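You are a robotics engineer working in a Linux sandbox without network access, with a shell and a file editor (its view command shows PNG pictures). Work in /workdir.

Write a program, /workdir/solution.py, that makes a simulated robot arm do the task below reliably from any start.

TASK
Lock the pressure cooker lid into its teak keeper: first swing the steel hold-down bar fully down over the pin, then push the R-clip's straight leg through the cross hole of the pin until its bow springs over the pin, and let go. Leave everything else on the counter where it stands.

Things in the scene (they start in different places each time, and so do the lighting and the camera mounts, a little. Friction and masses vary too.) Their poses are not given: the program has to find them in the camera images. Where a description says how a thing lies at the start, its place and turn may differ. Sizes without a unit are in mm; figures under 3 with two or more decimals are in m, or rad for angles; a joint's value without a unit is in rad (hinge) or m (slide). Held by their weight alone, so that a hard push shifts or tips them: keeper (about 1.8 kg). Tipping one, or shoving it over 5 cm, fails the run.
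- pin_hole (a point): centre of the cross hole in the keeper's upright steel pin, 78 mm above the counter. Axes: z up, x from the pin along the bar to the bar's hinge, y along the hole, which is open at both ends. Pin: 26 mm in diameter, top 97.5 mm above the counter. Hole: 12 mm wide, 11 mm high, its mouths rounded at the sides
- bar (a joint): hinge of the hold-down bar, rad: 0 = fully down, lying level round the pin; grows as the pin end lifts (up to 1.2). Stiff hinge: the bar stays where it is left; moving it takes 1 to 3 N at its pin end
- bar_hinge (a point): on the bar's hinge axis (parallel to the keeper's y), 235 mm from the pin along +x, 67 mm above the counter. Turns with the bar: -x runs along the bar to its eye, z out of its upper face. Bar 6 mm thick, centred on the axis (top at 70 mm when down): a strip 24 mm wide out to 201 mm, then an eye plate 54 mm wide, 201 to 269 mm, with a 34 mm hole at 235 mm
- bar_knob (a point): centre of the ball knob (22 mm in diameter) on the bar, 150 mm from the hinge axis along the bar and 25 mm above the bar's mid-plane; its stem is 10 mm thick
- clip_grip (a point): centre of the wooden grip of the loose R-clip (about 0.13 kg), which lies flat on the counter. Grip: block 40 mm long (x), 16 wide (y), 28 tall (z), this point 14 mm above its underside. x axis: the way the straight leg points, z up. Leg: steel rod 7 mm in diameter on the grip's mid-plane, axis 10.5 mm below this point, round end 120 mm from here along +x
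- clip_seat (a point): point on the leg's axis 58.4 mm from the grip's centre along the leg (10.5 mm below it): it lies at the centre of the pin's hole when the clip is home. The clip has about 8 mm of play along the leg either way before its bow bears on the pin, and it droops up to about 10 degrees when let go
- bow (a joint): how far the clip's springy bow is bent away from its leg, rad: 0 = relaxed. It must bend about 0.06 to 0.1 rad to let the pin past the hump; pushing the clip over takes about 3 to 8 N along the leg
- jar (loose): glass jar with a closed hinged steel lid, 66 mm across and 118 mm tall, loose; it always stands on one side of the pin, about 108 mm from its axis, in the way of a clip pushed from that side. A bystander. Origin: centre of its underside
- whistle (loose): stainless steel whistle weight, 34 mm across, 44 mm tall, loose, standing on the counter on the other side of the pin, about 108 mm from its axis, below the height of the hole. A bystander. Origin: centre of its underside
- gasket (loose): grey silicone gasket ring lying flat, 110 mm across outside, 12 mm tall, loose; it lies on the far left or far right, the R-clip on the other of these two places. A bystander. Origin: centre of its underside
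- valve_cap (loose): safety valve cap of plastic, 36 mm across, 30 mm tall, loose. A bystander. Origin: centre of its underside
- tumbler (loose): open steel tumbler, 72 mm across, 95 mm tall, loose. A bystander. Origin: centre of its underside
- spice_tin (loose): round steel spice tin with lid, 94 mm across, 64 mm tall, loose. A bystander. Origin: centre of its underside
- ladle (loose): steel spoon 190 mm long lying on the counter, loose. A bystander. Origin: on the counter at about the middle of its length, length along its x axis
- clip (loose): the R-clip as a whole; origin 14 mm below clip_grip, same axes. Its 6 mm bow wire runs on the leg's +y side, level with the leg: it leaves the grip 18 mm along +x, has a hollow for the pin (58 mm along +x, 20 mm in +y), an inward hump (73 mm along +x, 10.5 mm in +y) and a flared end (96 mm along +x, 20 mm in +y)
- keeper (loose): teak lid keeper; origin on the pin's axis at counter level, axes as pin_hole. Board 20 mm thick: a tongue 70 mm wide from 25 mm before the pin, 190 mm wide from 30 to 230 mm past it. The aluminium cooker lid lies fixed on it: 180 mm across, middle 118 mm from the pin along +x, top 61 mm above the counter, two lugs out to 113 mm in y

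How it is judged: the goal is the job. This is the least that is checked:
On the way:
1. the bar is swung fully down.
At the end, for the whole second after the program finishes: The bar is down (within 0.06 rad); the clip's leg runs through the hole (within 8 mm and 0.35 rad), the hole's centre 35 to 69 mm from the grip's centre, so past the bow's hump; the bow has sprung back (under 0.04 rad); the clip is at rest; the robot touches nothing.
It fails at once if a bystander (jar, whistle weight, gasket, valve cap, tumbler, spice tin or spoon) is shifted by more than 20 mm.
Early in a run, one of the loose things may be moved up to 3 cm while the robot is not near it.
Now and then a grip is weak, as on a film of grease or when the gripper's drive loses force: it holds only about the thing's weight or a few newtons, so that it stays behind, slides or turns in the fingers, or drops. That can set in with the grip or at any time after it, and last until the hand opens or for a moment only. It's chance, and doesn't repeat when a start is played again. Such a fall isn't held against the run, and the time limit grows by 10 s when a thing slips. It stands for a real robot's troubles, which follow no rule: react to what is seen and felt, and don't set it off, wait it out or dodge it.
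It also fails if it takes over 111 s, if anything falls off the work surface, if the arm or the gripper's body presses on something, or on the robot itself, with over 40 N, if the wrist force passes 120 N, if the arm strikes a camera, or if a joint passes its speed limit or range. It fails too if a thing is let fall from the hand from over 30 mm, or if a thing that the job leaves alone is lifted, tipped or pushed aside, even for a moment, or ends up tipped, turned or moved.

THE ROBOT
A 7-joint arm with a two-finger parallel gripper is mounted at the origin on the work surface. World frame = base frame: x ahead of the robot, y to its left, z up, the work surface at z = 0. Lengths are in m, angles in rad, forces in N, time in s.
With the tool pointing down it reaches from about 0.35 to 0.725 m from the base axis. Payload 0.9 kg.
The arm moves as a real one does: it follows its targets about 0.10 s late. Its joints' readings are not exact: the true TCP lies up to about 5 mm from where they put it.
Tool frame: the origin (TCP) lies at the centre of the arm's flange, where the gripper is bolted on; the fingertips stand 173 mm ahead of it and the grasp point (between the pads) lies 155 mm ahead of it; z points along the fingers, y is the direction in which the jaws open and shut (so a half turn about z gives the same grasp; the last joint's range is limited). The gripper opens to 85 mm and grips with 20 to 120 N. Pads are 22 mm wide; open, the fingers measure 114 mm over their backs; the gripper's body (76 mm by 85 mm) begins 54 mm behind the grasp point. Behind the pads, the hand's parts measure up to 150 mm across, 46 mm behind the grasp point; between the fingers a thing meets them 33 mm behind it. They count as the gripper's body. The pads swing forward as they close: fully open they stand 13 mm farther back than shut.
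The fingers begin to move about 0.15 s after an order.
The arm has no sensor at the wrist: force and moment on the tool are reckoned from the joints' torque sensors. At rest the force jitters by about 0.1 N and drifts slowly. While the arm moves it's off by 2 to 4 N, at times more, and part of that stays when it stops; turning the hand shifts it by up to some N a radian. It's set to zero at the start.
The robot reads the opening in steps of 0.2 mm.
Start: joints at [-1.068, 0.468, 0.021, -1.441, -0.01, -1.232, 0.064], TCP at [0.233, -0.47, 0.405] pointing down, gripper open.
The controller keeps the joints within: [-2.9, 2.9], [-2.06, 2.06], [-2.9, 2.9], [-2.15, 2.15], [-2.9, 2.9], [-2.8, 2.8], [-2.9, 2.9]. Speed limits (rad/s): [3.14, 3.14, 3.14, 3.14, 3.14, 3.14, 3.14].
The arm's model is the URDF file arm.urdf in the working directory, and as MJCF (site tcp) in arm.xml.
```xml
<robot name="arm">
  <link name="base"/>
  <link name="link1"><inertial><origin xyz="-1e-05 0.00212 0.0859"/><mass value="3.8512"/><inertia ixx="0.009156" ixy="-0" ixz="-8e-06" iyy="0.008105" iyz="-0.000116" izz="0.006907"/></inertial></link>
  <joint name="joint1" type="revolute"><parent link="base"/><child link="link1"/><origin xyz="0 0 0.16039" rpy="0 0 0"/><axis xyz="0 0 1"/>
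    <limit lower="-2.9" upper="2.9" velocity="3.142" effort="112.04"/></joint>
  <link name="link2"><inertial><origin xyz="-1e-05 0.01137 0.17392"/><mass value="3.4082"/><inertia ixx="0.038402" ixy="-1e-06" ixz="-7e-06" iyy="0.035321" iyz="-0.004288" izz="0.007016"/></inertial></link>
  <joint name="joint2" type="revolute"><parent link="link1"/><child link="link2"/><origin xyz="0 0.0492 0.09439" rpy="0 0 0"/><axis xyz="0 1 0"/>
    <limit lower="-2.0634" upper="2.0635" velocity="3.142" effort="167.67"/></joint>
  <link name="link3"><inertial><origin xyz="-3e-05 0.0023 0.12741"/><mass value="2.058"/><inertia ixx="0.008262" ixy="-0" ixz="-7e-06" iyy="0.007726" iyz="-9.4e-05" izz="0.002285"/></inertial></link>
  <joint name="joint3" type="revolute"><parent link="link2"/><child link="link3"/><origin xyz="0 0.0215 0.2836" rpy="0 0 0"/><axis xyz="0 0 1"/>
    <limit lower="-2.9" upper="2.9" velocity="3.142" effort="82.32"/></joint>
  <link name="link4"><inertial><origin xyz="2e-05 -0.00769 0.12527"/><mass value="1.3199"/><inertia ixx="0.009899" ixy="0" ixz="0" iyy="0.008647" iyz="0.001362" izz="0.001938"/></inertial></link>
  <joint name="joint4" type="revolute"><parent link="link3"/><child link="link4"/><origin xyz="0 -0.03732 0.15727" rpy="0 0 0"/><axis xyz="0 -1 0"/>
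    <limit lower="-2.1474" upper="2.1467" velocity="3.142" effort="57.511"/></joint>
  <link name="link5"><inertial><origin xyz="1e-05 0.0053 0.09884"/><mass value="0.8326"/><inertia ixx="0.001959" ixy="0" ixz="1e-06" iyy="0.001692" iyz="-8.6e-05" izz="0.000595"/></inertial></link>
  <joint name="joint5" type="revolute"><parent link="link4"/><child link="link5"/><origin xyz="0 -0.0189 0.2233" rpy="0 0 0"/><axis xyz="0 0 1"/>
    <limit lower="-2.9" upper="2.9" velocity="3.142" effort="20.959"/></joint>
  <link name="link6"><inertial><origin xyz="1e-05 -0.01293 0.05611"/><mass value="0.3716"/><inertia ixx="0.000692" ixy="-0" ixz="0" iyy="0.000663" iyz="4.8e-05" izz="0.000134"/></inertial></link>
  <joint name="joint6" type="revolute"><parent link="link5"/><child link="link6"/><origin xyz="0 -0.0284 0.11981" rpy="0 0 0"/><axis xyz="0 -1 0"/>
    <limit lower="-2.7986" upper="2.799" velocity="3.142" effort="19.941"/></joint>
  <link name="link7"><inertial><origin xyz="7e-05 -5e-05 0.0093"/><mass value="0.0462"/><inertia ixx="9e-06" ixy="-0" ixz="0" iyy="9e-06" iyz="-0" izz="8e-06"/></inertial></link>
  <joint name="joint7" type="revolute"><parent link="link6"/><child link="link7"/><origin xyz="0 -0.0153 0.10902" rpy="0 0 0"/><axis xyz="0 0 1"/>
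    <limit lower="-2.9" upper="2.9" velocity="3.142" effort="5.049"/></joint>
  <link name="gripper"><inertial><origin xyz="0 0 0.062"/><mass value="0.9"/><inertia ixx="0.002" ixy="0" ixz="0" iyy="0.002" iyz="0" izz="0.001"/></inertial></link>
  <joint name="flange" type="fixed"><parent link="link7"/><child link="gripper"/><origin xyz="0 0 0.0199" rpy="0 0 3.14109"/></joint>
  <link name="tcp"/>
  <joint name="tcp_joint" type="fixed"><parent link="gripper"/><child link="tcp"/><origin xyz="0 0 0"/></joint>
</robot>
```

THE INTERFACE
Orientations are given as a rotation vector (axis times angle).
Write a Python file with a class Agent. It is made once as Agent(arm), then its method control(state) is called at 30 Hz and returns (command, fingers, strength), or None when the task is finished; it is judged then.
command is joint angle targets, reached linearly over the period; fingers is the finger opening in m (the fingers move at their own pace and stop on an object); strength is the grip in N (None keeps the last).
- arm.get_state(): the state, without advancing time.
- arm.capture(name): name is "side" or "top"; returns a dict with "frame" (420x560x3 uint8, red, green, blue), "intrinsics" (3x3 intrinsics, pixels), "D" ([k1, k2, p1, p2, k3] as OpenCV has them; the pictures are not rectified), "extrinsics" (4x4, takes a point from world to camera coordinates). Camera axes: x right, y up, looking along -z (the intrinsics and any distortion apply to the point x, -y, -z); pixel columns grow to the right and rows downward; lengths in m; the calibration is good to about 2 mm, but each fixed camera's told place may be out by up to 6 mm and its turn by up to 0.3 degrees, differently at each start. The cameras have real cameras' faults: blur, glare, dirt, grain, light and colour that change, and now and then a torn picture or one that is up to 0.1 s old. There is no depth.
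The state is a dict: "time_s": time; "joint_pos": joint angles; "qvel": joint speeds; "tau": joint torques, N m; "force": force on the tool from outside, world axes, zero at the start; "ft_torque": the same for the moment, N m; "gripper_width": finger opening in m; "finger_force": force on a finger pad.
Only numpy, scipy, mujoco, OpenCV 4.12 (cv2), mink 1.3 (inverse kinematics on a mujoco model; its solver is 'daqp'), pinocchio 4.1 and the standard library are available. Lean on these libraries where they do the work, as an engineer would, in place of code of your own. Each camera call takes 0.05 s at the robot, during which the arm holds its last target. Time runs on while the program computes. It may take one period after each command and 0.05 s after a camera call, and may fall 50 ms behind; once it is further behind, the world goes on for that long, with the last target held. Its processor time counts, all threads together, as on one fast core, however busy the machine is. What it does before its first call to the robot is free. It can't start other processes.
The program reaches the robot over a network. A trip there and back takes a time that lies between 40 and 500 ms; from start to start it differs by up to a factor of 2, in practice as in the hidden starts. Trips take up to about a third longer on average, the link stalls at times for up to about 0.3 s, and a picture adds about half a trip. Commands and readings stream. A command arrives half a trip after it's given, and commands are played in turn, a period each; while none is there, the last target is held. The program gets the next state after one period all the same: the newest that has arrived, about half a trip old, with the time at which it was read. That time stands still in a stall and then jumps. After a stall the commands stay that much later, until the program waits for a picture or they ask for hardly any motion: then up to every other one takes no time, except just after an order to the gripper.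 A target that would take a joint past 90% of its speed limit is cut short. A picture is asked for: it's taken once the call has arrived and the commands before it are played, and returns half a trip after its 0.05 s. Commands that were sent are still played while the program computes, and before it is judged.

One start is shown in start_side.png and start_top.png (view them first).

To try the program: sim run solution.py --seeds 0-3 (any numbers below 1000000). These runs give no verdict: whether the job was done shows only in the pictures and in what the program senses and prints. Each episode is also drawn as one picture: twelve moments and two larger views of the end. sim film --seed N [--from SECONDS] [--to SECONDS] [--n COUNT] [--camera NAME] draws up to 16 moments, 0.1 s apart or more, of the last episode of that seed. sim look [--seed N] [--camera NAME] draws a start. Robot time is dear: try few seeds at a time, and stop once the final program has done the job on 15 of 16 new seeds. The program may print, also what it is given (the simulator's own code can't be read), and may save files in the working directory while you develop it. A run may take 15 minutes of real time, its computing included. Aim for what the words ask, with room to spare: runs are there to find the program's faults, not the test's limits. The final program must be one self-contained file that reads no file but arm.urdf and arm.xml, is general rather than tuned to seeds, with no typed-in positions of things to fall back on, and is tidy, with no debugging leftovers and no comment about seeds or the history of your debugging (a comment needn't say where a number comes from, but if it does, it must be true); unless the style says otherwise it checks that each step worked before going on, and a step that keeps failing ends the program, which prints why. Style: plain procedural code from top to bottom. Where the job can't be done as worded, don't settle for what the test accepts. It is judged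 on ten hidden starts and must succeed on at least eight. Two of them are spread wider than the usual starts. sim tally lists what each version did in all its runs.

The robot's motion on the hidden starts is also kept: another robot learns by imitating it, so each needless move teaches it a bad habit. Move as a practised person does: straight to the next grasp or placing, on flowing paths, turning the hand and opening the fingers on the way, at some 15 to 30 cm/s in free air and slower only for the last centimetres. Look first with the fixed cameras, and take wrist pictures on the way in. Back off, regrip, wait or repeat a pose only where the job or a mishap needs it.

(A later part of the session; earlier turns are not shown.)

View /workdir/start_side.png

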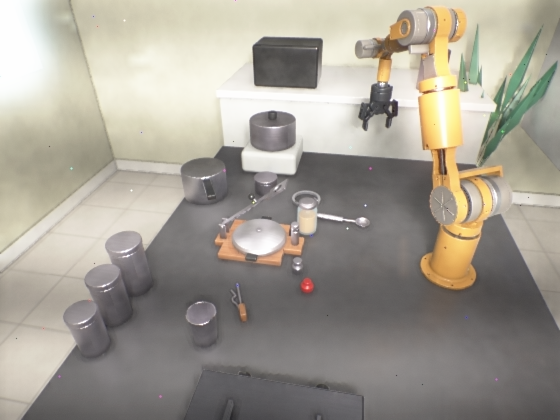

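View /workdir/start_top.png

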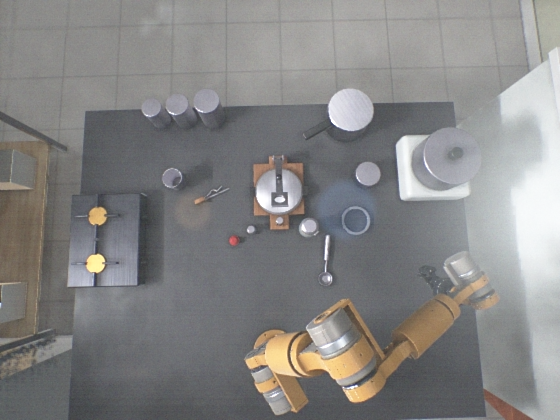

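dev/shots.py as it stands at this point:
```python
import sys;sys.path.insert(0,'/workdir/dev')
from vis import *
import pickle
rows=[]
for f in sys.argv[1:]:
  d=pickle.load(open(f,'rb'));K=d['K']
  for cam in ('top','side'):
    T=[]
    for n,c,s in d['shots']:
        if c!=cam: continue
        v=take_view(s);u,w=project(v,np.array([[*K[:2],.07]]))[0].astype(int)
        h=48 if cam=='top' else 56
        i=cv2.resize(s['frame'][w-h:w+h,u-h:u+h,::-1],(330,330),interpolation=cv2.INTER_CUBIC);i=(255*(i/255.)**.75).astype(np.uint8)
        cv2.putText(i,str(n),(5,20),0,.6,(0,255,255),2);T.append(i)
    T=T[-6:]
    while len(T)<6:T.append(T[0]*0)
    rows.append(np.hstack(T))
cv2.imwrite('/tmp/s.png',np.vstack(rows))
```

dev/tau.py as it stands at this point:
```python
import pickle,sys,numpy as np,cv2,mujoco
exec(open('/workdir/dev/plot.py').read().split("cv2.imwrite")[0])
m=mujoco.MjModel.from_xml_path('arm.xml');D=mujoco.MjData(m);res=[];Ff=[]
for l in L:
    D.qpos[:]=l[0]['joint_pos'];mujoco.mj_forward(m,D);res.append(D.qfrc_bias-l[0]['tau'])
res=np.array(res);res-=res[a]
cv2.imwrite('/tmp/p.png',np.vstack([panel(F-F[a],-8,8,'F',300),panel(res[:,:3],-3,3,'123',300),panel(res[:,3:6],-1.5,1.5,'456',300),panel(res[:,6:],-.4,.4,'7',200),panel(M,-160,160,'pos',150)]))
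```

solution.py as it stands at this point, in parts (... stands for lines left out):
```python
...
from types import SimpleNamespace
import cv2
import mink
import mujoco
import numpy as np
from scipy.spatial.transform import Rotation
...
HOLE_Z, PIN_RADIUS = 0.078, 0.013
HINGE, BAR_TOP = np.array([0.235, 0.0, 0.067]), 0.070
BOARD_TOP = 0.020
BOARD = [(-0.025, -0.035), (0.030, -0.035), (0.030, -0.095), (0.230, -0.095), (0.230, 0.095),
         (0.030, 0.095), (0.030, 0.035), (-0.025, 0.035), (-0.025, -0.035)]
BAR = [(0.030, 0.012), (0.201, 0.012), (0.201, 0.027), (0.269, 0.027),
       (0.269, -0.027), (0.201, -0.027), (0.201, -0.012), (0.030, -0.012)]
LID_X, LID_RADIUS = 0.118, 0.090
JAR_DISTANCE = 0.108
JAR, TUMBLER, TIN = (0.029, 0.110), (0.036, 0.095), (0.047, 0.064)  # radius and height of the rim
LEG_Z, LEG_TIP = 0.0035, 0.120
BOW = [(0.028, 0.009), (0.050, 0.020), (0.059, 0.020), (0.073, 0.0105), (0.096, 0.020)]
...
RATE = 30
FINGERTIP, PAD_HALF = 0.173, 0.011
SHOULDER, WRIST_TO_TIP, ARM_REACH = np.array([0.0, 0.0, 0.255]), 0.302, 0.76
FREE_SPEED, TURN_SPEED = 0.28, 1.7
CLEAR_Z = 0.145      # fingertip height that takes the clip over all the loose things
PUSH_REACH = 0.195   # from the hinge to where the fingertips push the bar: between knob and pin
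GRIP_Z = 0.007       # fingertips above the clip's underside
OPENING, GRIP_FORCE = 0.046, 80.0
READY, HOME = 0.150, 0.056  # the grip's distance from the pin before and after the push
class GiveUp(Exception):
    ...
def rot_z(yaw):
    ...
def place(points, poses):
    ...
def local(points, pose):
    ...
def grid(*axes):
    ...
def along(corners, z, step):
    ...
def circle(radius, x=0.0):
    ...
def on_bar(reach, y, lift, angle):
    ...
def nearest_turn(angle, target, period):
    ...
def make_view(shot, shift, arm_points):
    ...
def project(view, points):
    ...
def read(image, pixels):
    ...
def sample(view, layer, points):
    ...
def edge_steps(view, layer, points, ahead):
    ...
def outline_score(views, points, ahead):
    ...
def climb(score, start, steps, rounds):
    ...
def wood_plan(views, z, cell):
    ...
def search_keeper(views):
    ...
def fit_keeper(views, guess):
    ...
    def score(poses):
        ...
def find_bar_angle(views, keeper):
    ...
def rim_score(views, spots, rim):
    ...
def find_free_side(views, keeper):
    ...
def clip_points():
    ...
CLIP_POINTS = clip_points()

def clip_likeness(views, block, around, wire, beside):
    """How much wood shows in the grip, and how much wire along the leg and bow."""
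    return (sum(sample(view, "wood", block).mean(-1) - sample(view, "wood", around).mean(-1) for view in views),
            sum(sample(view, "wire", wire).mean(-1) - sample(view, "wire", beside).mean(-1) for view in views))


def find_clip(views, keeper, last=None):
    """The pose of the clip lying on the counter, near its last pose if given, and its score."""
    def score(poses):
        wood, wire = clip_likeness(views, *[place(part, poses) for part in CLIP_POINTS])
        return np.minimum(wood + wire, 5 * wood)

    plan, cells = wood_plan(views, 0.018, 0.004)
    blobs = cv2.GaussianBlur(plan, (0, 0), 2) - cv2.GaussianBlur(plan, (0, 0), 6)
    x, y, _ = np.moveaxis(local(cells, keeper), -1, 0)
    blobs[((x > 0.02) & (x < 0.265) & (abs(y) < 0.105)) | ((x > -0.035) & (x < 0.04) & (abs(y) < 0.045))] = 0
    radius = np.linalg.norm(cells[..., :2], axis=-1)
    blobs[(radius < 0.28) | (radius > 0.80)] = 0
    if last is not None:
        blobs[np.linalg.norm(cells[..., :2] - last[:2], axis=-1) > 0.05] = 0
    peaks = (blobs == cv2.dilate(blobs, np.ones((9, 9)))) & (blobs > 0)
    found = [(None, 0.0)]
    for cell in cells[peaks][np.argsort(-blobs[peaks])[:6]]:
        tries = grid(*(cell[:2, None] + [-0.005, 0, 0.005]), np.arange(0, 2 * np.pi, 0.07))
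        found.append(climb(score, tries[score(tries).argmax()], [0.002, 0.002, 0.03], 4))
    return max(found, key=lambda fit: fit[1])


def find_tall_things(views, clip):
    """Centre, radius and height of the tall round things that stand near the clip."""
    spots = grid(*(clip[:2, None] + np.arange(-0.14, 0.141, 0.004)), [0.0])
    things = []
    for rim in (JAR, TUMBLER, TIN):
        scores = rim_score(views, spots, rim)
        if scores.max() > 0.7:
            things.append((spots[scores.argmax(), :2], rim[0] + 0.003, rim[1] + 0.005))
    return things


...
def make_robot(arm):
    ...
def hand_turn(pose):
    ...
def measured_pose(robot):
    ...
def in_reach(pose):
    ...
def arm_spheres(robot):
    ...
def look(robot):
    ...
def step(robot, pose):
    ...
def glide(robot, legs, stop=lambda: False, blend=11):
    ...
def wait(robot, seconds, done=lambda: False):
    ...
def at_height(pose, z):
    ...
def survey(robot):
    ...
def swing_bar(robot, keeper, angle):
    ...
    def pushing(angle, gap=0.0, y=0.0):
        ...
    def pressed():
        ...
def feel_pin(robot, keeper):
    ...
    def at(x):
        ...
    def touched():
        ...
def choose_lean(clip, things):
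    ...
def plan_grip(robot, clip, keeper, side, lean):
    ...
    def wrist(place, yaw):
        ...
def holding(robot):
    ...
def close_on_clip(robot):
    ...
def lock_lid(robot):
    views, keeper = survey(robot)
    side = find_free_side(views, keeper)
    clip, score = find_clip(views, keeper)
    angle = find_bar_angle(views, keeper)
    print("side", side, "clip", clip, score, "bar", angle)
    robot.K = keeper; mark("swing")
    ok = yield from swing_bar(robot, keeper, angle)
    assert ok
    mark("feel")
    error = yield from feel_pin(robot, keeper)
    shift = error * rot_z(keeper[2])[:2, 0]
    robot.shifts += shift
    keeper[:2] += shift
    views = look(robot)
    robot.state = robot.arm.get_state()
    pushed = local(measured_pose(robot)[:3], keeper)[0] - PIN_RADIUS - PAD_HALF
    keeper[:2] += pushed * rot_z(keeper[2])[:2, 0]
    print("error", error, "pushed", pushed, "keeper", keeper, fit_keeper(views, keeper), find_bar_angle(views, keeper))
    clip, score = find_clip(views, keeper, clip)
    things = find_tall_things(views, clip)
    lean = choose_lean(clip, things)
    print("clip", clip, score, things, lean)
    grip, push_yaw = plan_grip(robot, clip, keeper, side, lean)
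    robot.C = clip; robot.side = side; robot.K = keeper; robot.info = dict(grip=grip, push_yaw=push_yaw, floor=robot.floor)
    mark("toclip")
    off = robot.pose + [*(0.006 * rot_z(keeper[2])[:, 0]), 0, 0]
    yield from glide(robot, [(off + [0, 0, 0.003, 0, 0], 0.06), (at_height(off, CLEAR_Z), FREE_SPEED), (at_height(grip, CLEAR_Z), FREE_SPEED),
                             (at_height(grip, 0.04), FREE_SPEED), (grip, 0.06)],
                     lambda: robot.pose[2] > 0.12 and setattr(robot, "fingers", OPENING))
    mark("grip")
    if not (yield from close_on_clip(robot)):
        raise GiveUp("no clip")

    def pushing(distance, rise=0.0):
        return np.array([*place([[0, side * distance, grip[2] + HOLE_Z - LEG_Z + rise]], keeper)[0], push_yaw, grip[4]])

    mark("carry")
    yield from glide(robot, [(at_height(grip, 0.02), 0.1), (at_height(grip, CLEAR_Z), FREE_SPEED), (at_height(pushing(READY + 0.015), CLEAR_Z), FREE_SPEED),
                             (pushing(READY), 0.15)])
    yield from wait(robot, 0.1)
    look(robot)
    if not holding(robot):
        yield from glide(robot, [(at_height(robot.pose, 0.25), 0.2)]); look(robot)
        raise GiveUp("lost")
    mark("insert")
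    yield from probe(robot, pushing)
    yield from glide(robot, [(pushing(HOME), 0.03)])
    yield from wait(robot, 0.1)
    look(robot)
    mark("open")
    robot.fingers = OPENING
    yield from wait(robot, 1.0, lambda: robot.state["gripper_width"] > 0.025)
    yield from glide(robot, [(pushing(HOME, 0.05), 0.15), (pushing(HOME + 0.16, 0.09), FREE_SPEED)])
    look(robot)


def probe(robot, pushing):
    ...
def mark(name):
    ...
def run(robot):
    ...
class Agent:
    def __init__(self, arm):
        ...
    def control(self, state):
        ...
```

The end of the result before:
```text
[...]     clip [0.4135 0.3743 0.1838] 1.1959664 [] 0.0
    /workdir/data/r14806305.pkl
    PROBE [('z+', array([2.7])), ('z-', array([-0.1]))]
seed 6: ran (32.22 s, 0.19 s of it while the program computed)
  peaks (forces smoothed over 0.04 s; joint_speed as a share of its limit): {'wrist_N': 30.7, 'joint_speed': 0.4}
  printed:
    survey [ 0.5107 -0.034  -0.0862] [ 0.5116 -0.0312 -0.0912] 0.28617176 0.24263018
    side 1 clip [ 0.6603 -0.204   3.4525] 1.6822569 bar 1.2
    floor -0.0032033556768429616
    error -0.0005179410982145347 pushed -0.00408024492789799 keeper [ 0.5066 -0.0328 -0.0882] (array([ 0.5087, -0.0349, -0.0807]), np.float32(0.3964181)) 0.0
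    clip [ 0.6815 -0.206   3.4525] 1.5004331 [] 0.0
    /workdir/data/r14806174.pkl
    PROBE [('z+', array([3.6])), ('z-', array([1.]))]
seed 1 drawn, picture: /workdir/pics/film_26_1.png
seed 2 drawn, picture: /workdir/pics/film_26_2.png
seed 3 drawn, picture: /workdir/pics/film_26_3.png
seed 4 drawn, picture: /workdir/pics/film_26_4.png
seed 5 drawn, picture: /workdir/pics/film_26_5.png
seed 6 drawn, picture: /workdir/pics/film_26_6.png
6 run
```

```bash
cd /workdir; cat > dev/shots.py <<'E'
import sys;sys.path.insert(0,'/workdir')
from solution import *
import pickle
rows=[]
for f in sys.argv[1:]:
  d=pickle.load(open(f,'rb'));K=d['K'];T=[]
  for n,c,s,q,pose,sh in d['shots'][-6:]:
        v=make_view(s,sh[int(c=='side')],[]);u,w=project(v,place([[0,d['side']*.06,.07]],K))[0].astype(int)
        h=40 if c=='top' else 46
        i=cv2.resize(s['frame'][w-h:w+h,u-h:u+h,::-1],(320,320),interpolation=cv2.INTER_CUBIC);i=(255*(i/255.)**.75).astype(np.uint8)
        cv2.putText(i,str(n),(5,20),0,.6,(0,255,255),2);T.append(i)
  while len(T)<6:T.append(T[0]*0)
  rows.append(np.hstack(T))
cv2.imwrite('/tmp/s.png',np.vstack(rows))
E
F="data/r14775213.pkl data/r14775503.pkl data/r14775423.pkl data/r14777383.pkl data/r14806305.pkl data/r14806174.pkl"; python dev/shots.py $F
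cat > dev/ins.py <<'E'
import pickle,sys,numpy as np,cv2
ims=[]
for f in sys.argv[1:]:
    d=pickle.load(open(f,'rb'));L=d['log'];K=d['K'];m=dict((b,a) for a,b in d['marks'])
    if 'insert' not in m: continue
    a,b=m['insert']+3,m.get('open',len(L)-1)
    c,s=np.cos(K[2]),np.sin(K[2]);R=np.array([[c,-s,0],[s,c,0],[0,0,1]])
    F=np.array([l[0]['force'] for l in L[a:b]])@R;F-=F[0];F[:,1]*=d['side'];F[:,0]*=-d['side']
    M=(np.array([l[3][:3] for l in L[a:b]])-[*K[:2],0])@R*1e3;S=abs(M[:,1]);G=np.array([l[0]['finger_force'] for l in L[a:b]])
    h=260;im=np.full((h,800,3),255,np.uint8);X=lambda s:int((152-s)*7.8);Y=lambda v:int(h*.6-v*15)
    for v in range(-6,11,2): cv2.line(im,(0,Y(v)),(800,Y(v)),(220,220,220));cv2.putText(im,str(v),(0,Y(v)),0,.4,(0,0,0))
    for v in range(50,151,10): cv2.line(im,(X(v),0),(X(v),h),(220,220,220));cv2.putText(im,str(v),(X(v),h-3),0,.4,(0,0,0))
    for y,col in ((F[:,0],(0,0,255)),(F[:,1],(0,160,0)),(F[:,2],(255,0,0)),((G-G[0])*20,(0,0,0))):
        cv2.polylines(im,[np.array([(X(s),Y(v)) for s,v in zip(S,y)])],False,col,1,cv2.LINE_AA)
    cv2.putText(im,f+' %.2f'%G[0],(30,15),0,.5,(0,0,0));ims.append(im)
if len(ims)%2: ims.append(ims[0]*0)
cv2.imwrite('/tmp/p.png',np.vstack([np.hstack(ims[i:i+2]) for i in range(0,len(ims),2)]))
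E
python dev/ins.py $F
```

View /tmp/s.png

View /tmp/p.png

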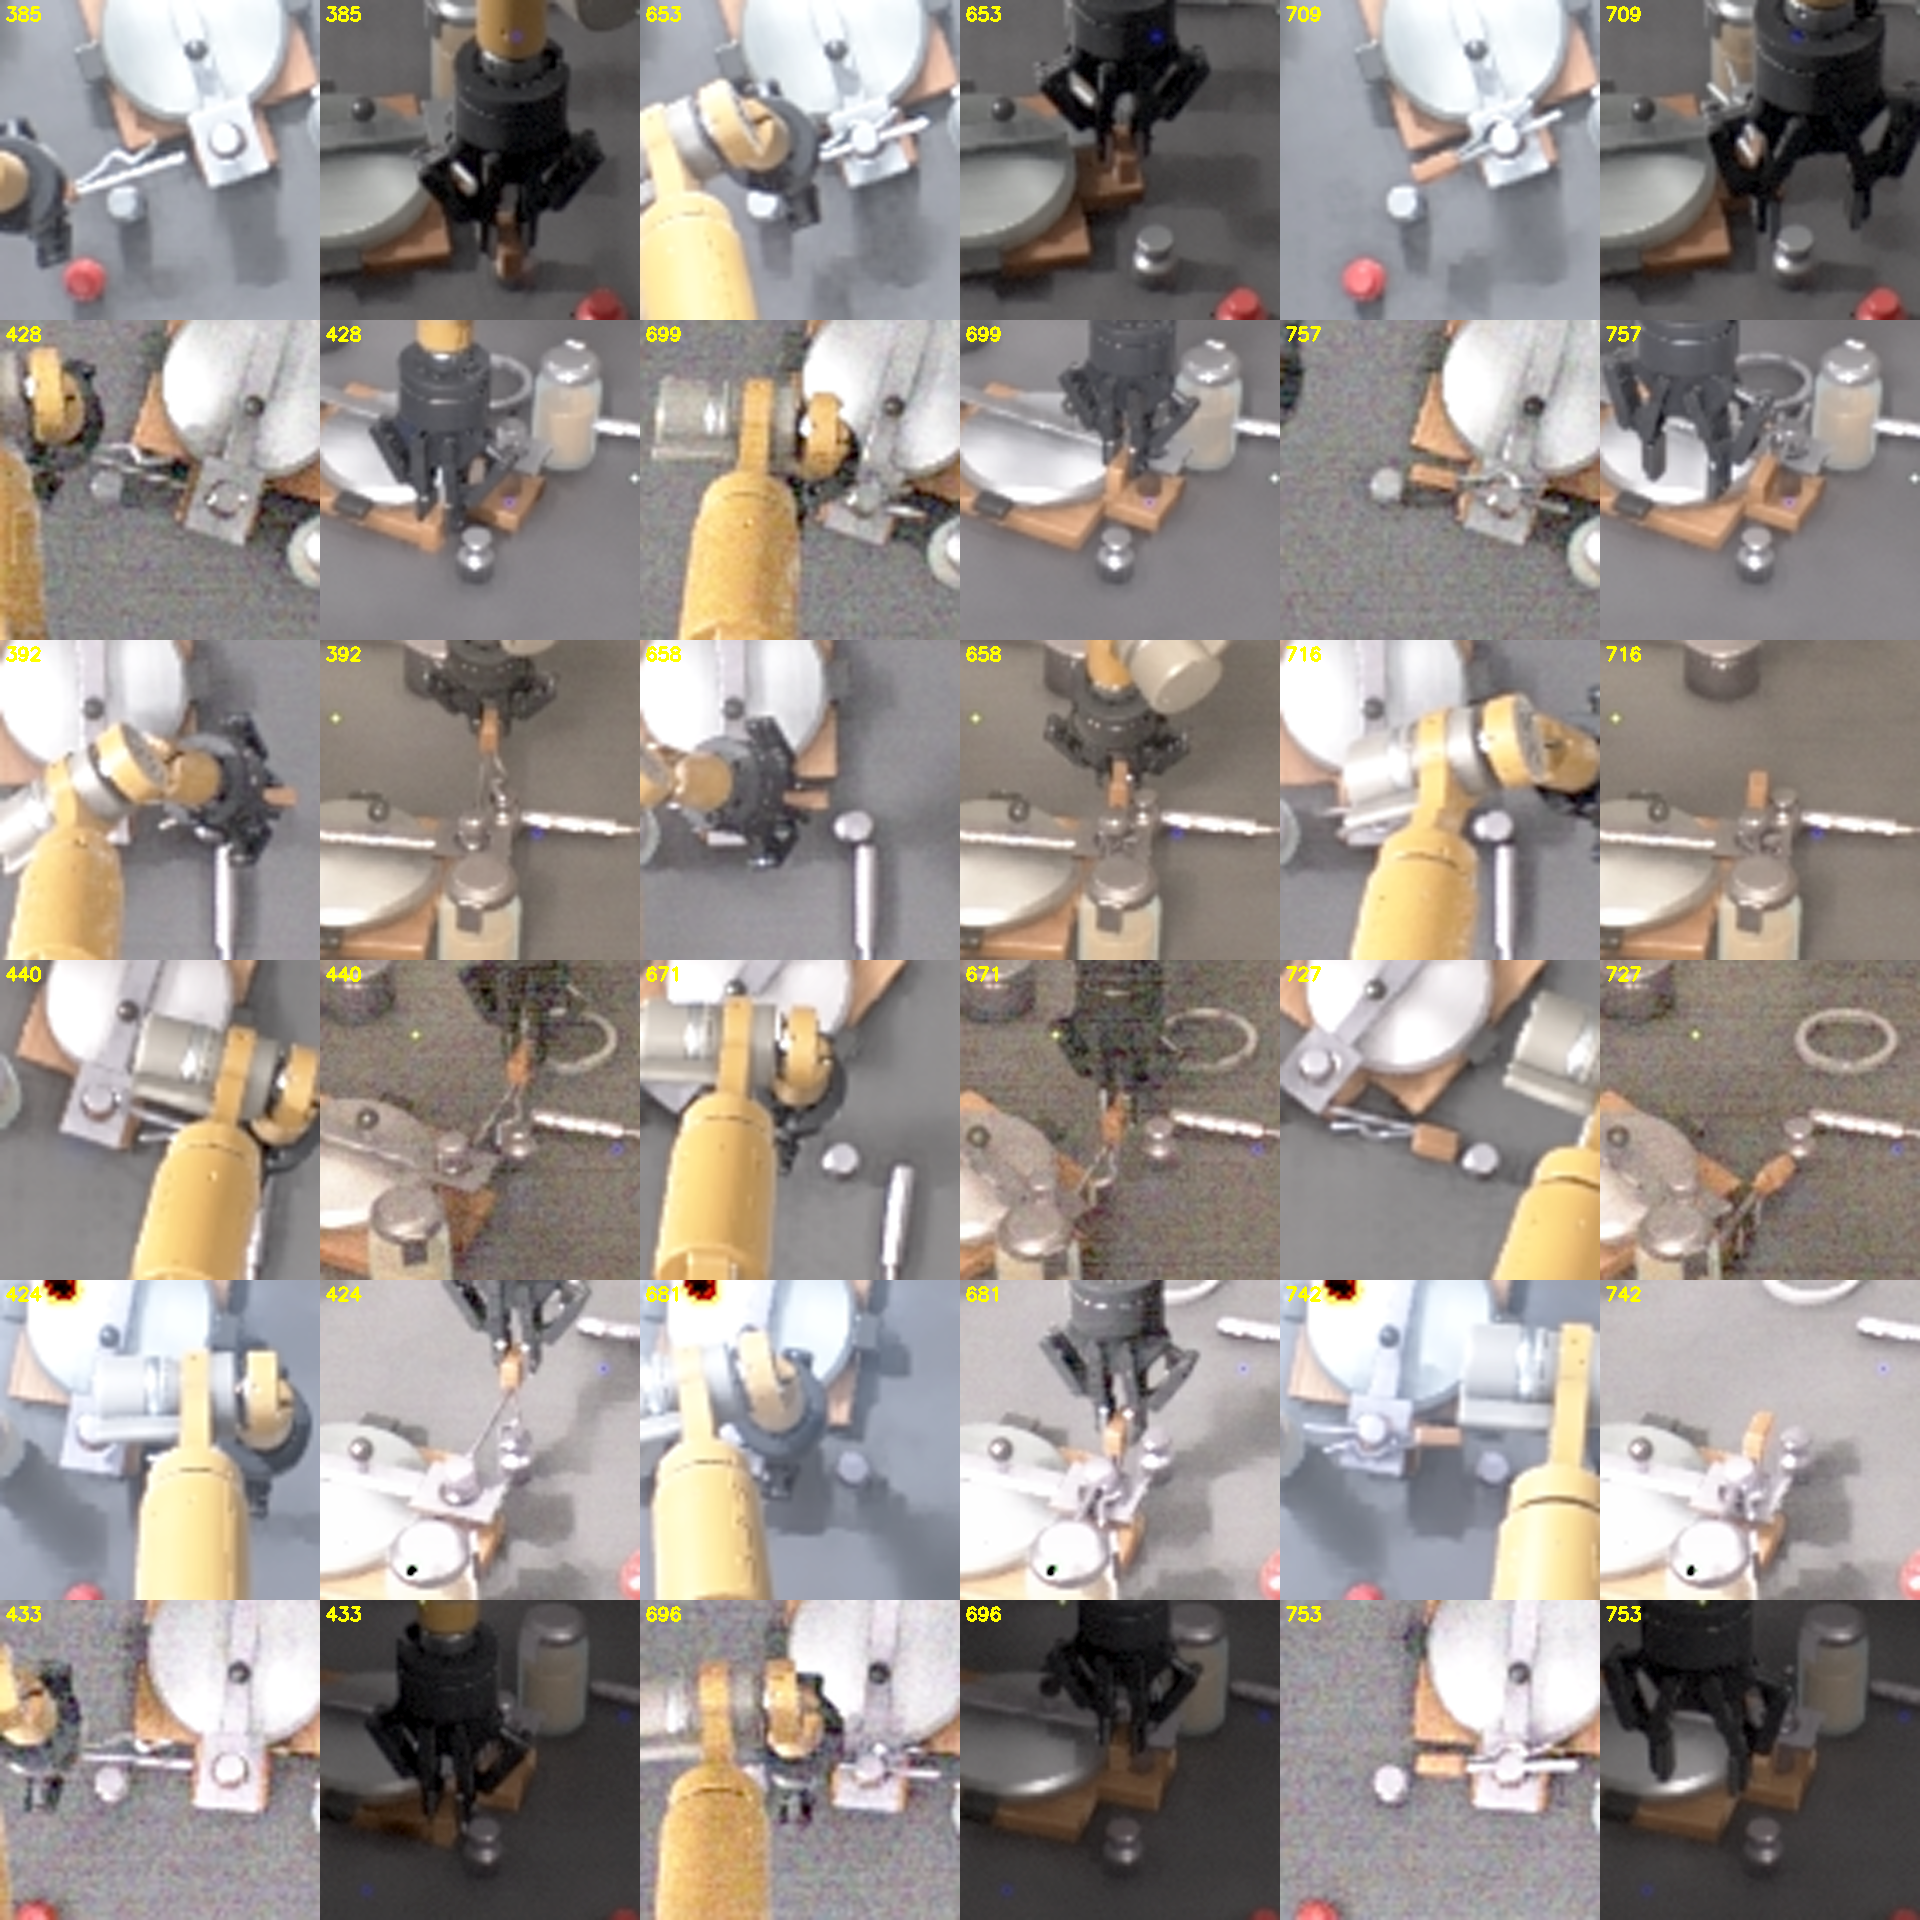

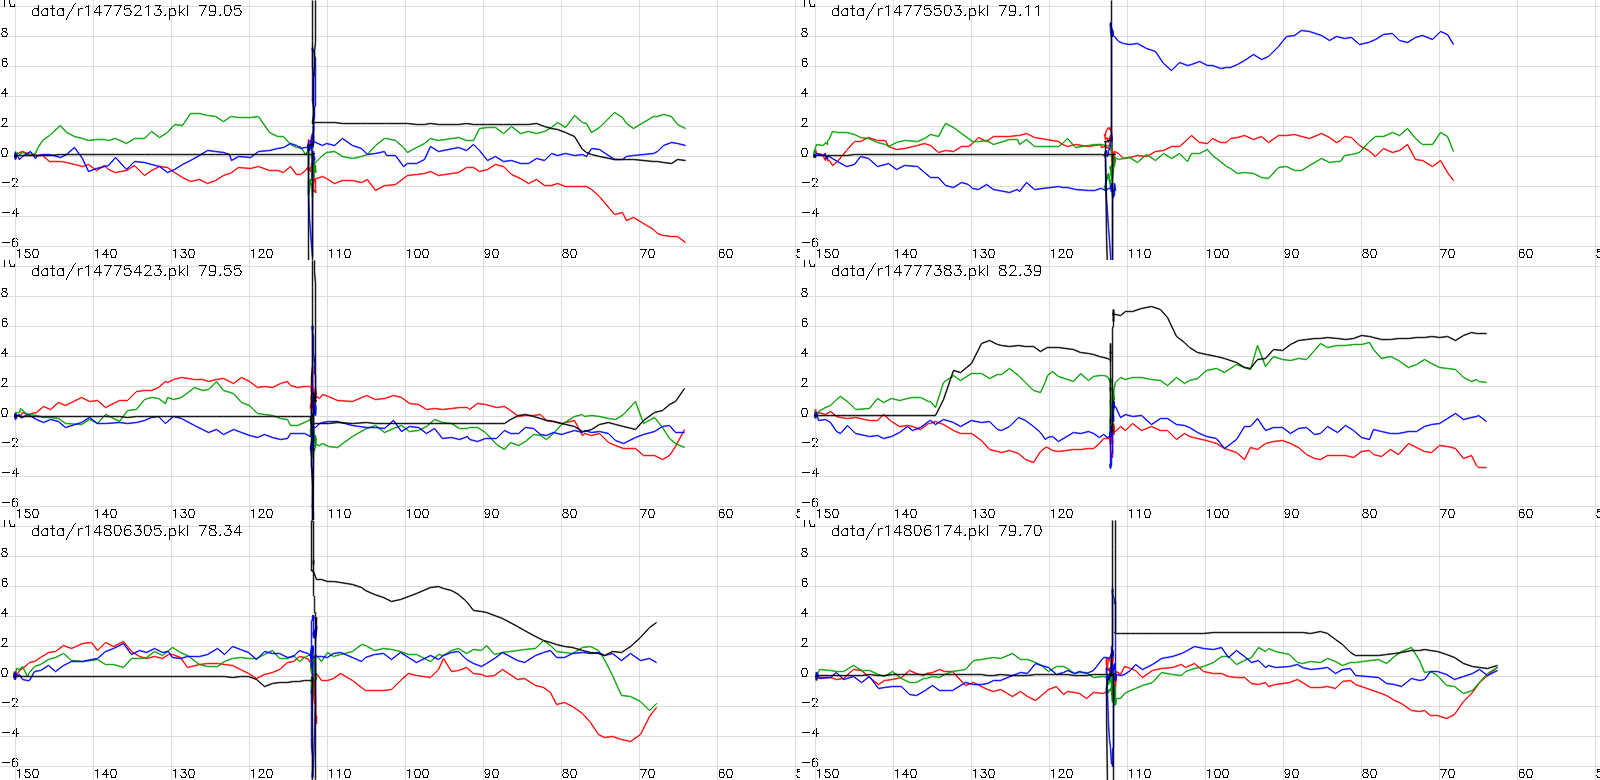

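```bash
cd /workdir; cat > dev/ff.py <<'E'
import pickle,sys,numpy as np
np.set_printoptions(precision=2,suppress=True,linewidth=220)
for f in sys.argv[1:]:
    d=pickle.load(open(f,'rb'));L=d['log'];m=dict((b,a) for a,b in d['marks'][::-1])
    a,b=m['carry']-3,m.get('insert',len(L)-20)+15
    print(f,d['marks']);print(np.array([l[0]['finger_force'] for l in L[a:b:2]]));print(np.unique([l[0]['gripper_width']*1e3 for l in L[a+3:b]]), 'z',np.array([l[3][2]*1e3 for l in L[a:a+40:2]]).round(1), 'Fz',np.array([l[0]['force'][2] for l in L[a-6:a+30:2]]).round())
E
python dev/ff.py data/r14775213.pkl data/r14775503.pkl data/r14775423.pkl data/r14777383.pkl data/r14806305.pkl data/r14806174.pkl; sim film --seed 4 --from 12 --to 20 --n 12 --camera side
```

```text
data/r14775213.pkl [(0, 'swing'), (151, 'feel'), (215, 'toclip'), (292, 'grip'), (315, 'carry'), (385, 'insert'), (457, 'z+'), (536, 'z-'), (584, 'on'), (653, 'open')]
[ 0.   14.35 81.44 81.44 81.44 81.44 81.44 81.44 81.44 81.44 81.44 80.19 79.19 79.14 79.1  79.11 79.11 79.11 79.11 79.1  79.04 79.03 79.02 79.07 79.05 79.05 79.04 79.04 79.04 79.04 79.04 79.04 79.04 79.04 79.05 79.05
 79.05 79.05 79.05 79.05 79.05 79.05 79.05 79.05]
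[14.32] z [  4.1   4.1   4.3   4.3   4.3   4.3   4.3   4.3   4.3   4.3   4.3   4.4   6.1   9.1  22.7  35.8  58.3  75.3  92.4 115.3] Fz [ 3.  3.  3.  3.  8. 18. 18. 18. 18. 18. 18. 18. 18. 18.  8. -1. -3. -4.]
data/r14775503.pkl [(0, 'swing'), (133, 'feel'), (227, 'toclip'), (320, 'grip'), (346, 'carry'), (428, 'insert'), (500, 'z+'), (581, 'z-'), (630, 'on'), (699, 'open')]
[ 0.    0.39 81.4  81.46 81.46 81.46 81.46 81.46 81.46 81.46 81.46 81.46 81.46 80.05 79.25 79.22 79.23 79.23 79.23 79.23 79.23 79.17 79.08 79.05 79.07 79.08 79.08 79.08 79.08 79.08 79.08 79.08 79.08 79.08 79.08 79.08
 79.08 79.08 79.08 79.08 79.09 79.09 79.09 79.11 79.11 79.11 79.11 79.11 79.11 79.11]
[14.32 14.51] z [ 4.2  4.2  4.4  4.4  4.4  4.4  4.4  4.4  4.4  4.4  4.4  4.4  4.4  4.5 10.5 19.1 33.5 44.3 63.1 85. ] Fz [-1. -1. -1. -1.  1. 13. 14. 14. 14. 14. 14. 14. 14. 14. 14. 14.  3. -4.]
data/r14775423.pkl [(0, 'swing'), (136, 'feel'), (212, 'toclip'), (299, 'grip'), (324, 'carry'), (392, 'insert'), (464, 'z+'), (542, 'z-'), (589, 'on'), (658, 'open')]
[ 0.   21.37 80.69 80.65 80.65 80.65 80.65 80.65 80.65 80.65 80.65 79.76 79.53 79.53 79.55 79.56 79.56 79.57 79.58 79.58 79.59 79.59 79.59 79.59 79.6  79.61 79.61 79.59 79.59 79.58 79.58 79.58 79.58 79.58 79.56 79.57
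 79.55 79.55 79.55 79.55 79.55 79.55 79.55]
[13.95] z [  8.9   9.    9.2   9.2   9.2   9.2   9.2   9.2   9.2   9.2   9.2   9.2  12.4  20.3  33.7  55.1  72.6  92.3 113.2 127.9] Fz [-2. -2. -2. -2.  5.  3.  3.  3.  3.  3.  3.  3.  3.  3. -3. -6. -7. -7.]
data/r14777383.pkl [(0, 'swing'), (155, 'feel'), (224, 'toclip'), (309, 'grip'), (332, 'carry'), (440, 'insert'), (512, 'z+'), (572, 'z-'), (602, 'on'), (671, 'open')]
[ 0.    0.   81.99 82.01 82.01 82.01 82.01 82.01 82.01 82.01 81.07 79.67 79.64 79.64 79.63 79.64 79.64 79.64 79.64 79.62 79.58 79.58 79.54 79.53 79.53 79.53 79.53 79.53 79.53 79.53 79.53 79.53 79.53 79.53 79.53 79.53
 79.53 79.53 79.53 79.53 79.53 79.52 79.52 79.53 79.53 79.53 79.53 79.53 79.53 79.53 79.53 79.53 79.55 79.54 79.53 79.54 82.39 82.39 82.39 82.39 82.39 82.39 82.39]
[13.95 14.32] z [  3.6   3.6   3.8   3.8   3.8   3.8   3.8   3.8   3.8   3.8   3.9   4.4   8.   17.9  31.7  44.4  63.2  82.6 104.2 123.3] Fz [ 3.  3.  3.  3.  3. 17. 17. 17. 18. 18. 18. 17. 18. 10. -0. -2. -4. -3.]
data/r14806305.pkl [(0, 'swing'), (154, 'feel'), (230, 'toclip'), (309, 'grip'), (335, 'carry'), (424, 'insert'), (496, 'z+'), (569, 'z-'), (612, 'on'), (681, 'open')]
[ 0.    4.13 80.44 80.45 80.46 80.46 80.45 80.46 80.46 80.46 80.46 80.45 79.9  78.38 78.28 78.25 78.25 78.26 78.26 78.26 78.26 78.31 78.38 78.35 78.3  78.34 78.32 78.31 78.31 78.32 78.32 78.32 78.32 78.32 78.32 78.32
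 78.32 78.32 78.32 78.32 78.32 78.32 78.32 78.32 78.33 78.35 78.35 78.34 78.34 78.34 78.34 78.34 78.34 78.34]
[14.32] z [ 3.6  3.6  3.9  3.9  3.9  3.9  3.9  3.9  3.9  3.9  3.9  3.9  3.9  4.1  9.2 26.3 40.2 58.5 80.4 87.7] Fz [-0. -0. -0.  0.  1. 14. 14. 14. 14. 14. 14. 15. 14. 14. 14.  9. -2. -3.]
data/r14806174.pkl [(0, 'swing'), (177, 'feel'), (250, 'toclip'), (324, 'grip'), (348, 'carry'), (433, 'insert'), (505, 'z+'), (579, 'z-'), (627, 'on'), (696, 'open')]
[ 0.   24.66 81.54 81.52 81.52 81.53 81.52 81.52 81.52 81.52 80.24 79.85 79.82 79.8  79.8  79.8  79.8  79.8  79.81 79.8  79.78 79.77 79.75 79.72 79.66 79.65 79.68 79.68 79.68 79.68 79.68 79.68 79.68 79.68 79.68 79.68
 79.68 79.68 79.68 79.68 79.68 79.69 79.69 79.69 79.69 79.7  79.7  79.7  79.69 79.69 79.69 79.7 ]
[14.14] z [  3.7   3.7   3.9   3.9   3.9   3.9   3.9   3.9   3.9   3.9   4.    5.6   7.3  18.3  35.2  35.2  35.2  35.2 111.  122. ] Fz [ 0.  0.  0.  0. 11. 11. 10. 11. 10. 10. 11. 10. 10.  0. -3. -4. -4. -3.]
picture: /workdir/pics/part_2_4.png
```

```bash
cd /workdir; python - <<'E'
s=open('solution.py').read()
a=s.index('def find_clip(views');b=s.index('def find_tall_things')
s=s[:a]+'''def find_lying_clip(views, keeper, last=None):
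    """The pose of the clip lying on the counter, and its score. A pose near the last one is preferred."""
    def score(poses):
        wood, wire = clip_likeness(views, *[place(part, poses) for part in CLIP_POINTS])
        return np.minimum(wood + wire, 5 * wood)

    def preference(fit):
        return fit[1] + 0.3 * (last is not None and np.linalg.norm(fit[0][:2] - last[:2]) < 0.05)

    plan, cells = wood_plan(views, 0.018, 0.004)
    blobs = cv2.GaussianBlur(plan, (0, 0), 2) - cv2.GaussianBlur(plan, (0, 0), 6)
    x, y, _ = np.moveaxis(local(cells, keeper), -1, 0)
    blobs[((x > 0.02) & (x < 0.265) & (abs(y) < 0.105)) | ((x > -0.035) & (x < 0.04) & (abs(y) < 0.045))] = 0
    radius = np.linalg.norm(cells[..., :2], axis=-1)
    blobs[(radius < 0.32) | (radius > 0.79)] = 0
    peaks = blobs == cv2.dilate(blobs, np.ones((9, 9)))
    found = []
    for cell in cells[peaks][np.argsort(-blobs[peaks])[:8]]:
        tries = grid(*(cell[:2, None] + [-0.005, 0, 0.005]), np.arange(0, 2 * np.pi, 0.07))
        found.append(climb(score, tries[score(tries).argmax()], [0.002, 0.002, 0.03], 4))
    return max(found, key=preference)


def in_pin(points, side, seats):
    """Keeper coordinates of the points of a clip that hangs in the pin at seats (distance, droop, swing)."""
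    distance, droop, swing = np.transpose(seats)
    turns = Rotation.from_euler("ZY", np.column_stack([swing - side * np.pi / 2, -droop])).as_matrix()
    from_hole = points - [0, 0, LEG_Z] - distance[:, None, None] * [1, 0, 0]
    return from_hole @ turns.transpose(0, 2, 1) + [0, 0, HOLE_Z]


def find_hanging_clip(views, keeper, side):
    """How the clip hangs in the pin: its grip's distance from the hole, droop and swing; and its score."""
    seats = grid(np.arange(0.040, 0.125, 0.002), np.arange(0.0, 0.21, 0.04), np.arange(-0.2, 0.21, 0.025))
    wood, wire = clip_likeness(views, *[place(in_pin(part, side, seats), keeper) for part in CLIP_POINTS])
    scores = np.minimum(wood + wire / 2, 3 * wood)
    return seats[scores.argmax()], scores.max()


'''+s[b:]
s=s.replace("find_clip(","find_lying_clip(")
open('solution.py','w').write(s)
E
cat > dev/tv2.py <<'E'
import sys;sys.path.insert(0,'/workdir')
from solution import *
import solution,pickle,glob,time
np.set_printoptions(precision=3,suppress=True,linewidth=200)
r=make_robot(None)
def V(d,i):
    S=d['shots'];r.config.update(S[i][3])
    return [make_view(S[i+k][2],S[-1][5][k],arm_spheres(r)) for k in (0,1)]
if __name__=='__main__':
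  T=[]
  for f in sys.argv[1:]:
    d=pickle.load(open(f,'rb'));n=len(d['shots']);L=d['log'];m=dict((b,a) for a,b in d['marks'])
    vs=V(d,n-2);K,st=fit_keeper(vs,d['K']);t=time.time();h=find_hanging_clip(vs,K,d['side'])
    print(f,K-d['K'],st,h,'%.3f'%(time.time()-t),'lying',find_lying_clip(vs,K),'| empty',find_hanging_clip(V(d,2),d['K'],d['side'])[1],find_hanging_clip(V(d,0),d['K'],d['side'])[1],'swing ff',max(l[0]['finger_force'] for l in L[:m['feel']] if l[3][2]>.072))
    v2=V(d,2)
    T.append(np.hstack([(d['shots'][2+k][2]['frame'][...,::-1]*(.5+.5*v2[k]['clear'][...,None])).astype(np.uint8)[60:360,130:450] for k in (0,1)]))
  T+=[T[0]*0]*(-len(T)%3)
  cv2.imwrite('/tmp/s.png',np.vstack([np.hstack(T[i:i+3]) for i in range(0,len(T),3)]))
E
python dev/tv2.py data/r14775213.pkl data/r14775503.pkl data/r14775423.pkl data/r14777383.pkl data/r14806305.pkl data/r14806174.pkl
```

View /tmp/s.png

```text
data/r14775213.pkl [ 0.    -0.001  0.005] 0.3790208 (array([0.068, 0.04 , 0.025]), np.float32(0.49726874)) 0.035 lying (array([0.485, 0.225, 0.333]), np.float32(0.8144237)) | empty 0.29271355 0.32515666 swing ff 0.614237948320806
data/r14775503.pkl [ 0.001  0.003 -0.013] 0.43342328 (array([0.066, 0.04 , 0.075]), np.float32(0.5101398)) 0.032 lying (array([ 0.439, -0.067,  1.435]), np.float32(0.711569)) | empty 0.20819585 0.16689506 swing ff 0.7467516185715795
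data/r14775423.pkl [-0.     0.001 -0.008] 0.23635226 (array([0.052, 0.08 , 0.1  ]), np.float32(0.31762758)) 0.032 lying (array([0.668, 0.081, 5.213]), np.float32(0.62580895)) | empty 0.0532677 0.06586428 swing ff 0.2883432386443019
data/r14777383.pkl [ 0.023  0.003 -0.096] 0.1718329 (array([0.04, 0.04, 0.1 ]), np.float32(0.33106944)) 0.032 lying (array([ 0.502, -0.043,  4.421]), np.float32(0.903973)) | empty 0.19301915 0.06051685 swing ff 0.445994931505993
data/r14806305.pkl [ 0.     0.    -0.003] 0.23543909 (array([0.058, 0.04 , 0.05 ]), np.float32(0.6087233)) 0.031 lying (array([0.18 , 0.253, 4.765]), np.float32(0.68615043)) | empty 0.10012473 0.17226541 swing ff 0.25148717395495623
data/r14806174.pkl [-0.     0.004 -0.021] 0.45016524 (array([0.056, 0.2  , 0.1  ]), np.float32(0.5056288)) 0.033 lying (array([0.731, 0.042, 5.117]), np.float32(0.8394938)) | empty 0.2883436 0.2868259 swing ff 0.6122146546840668
```

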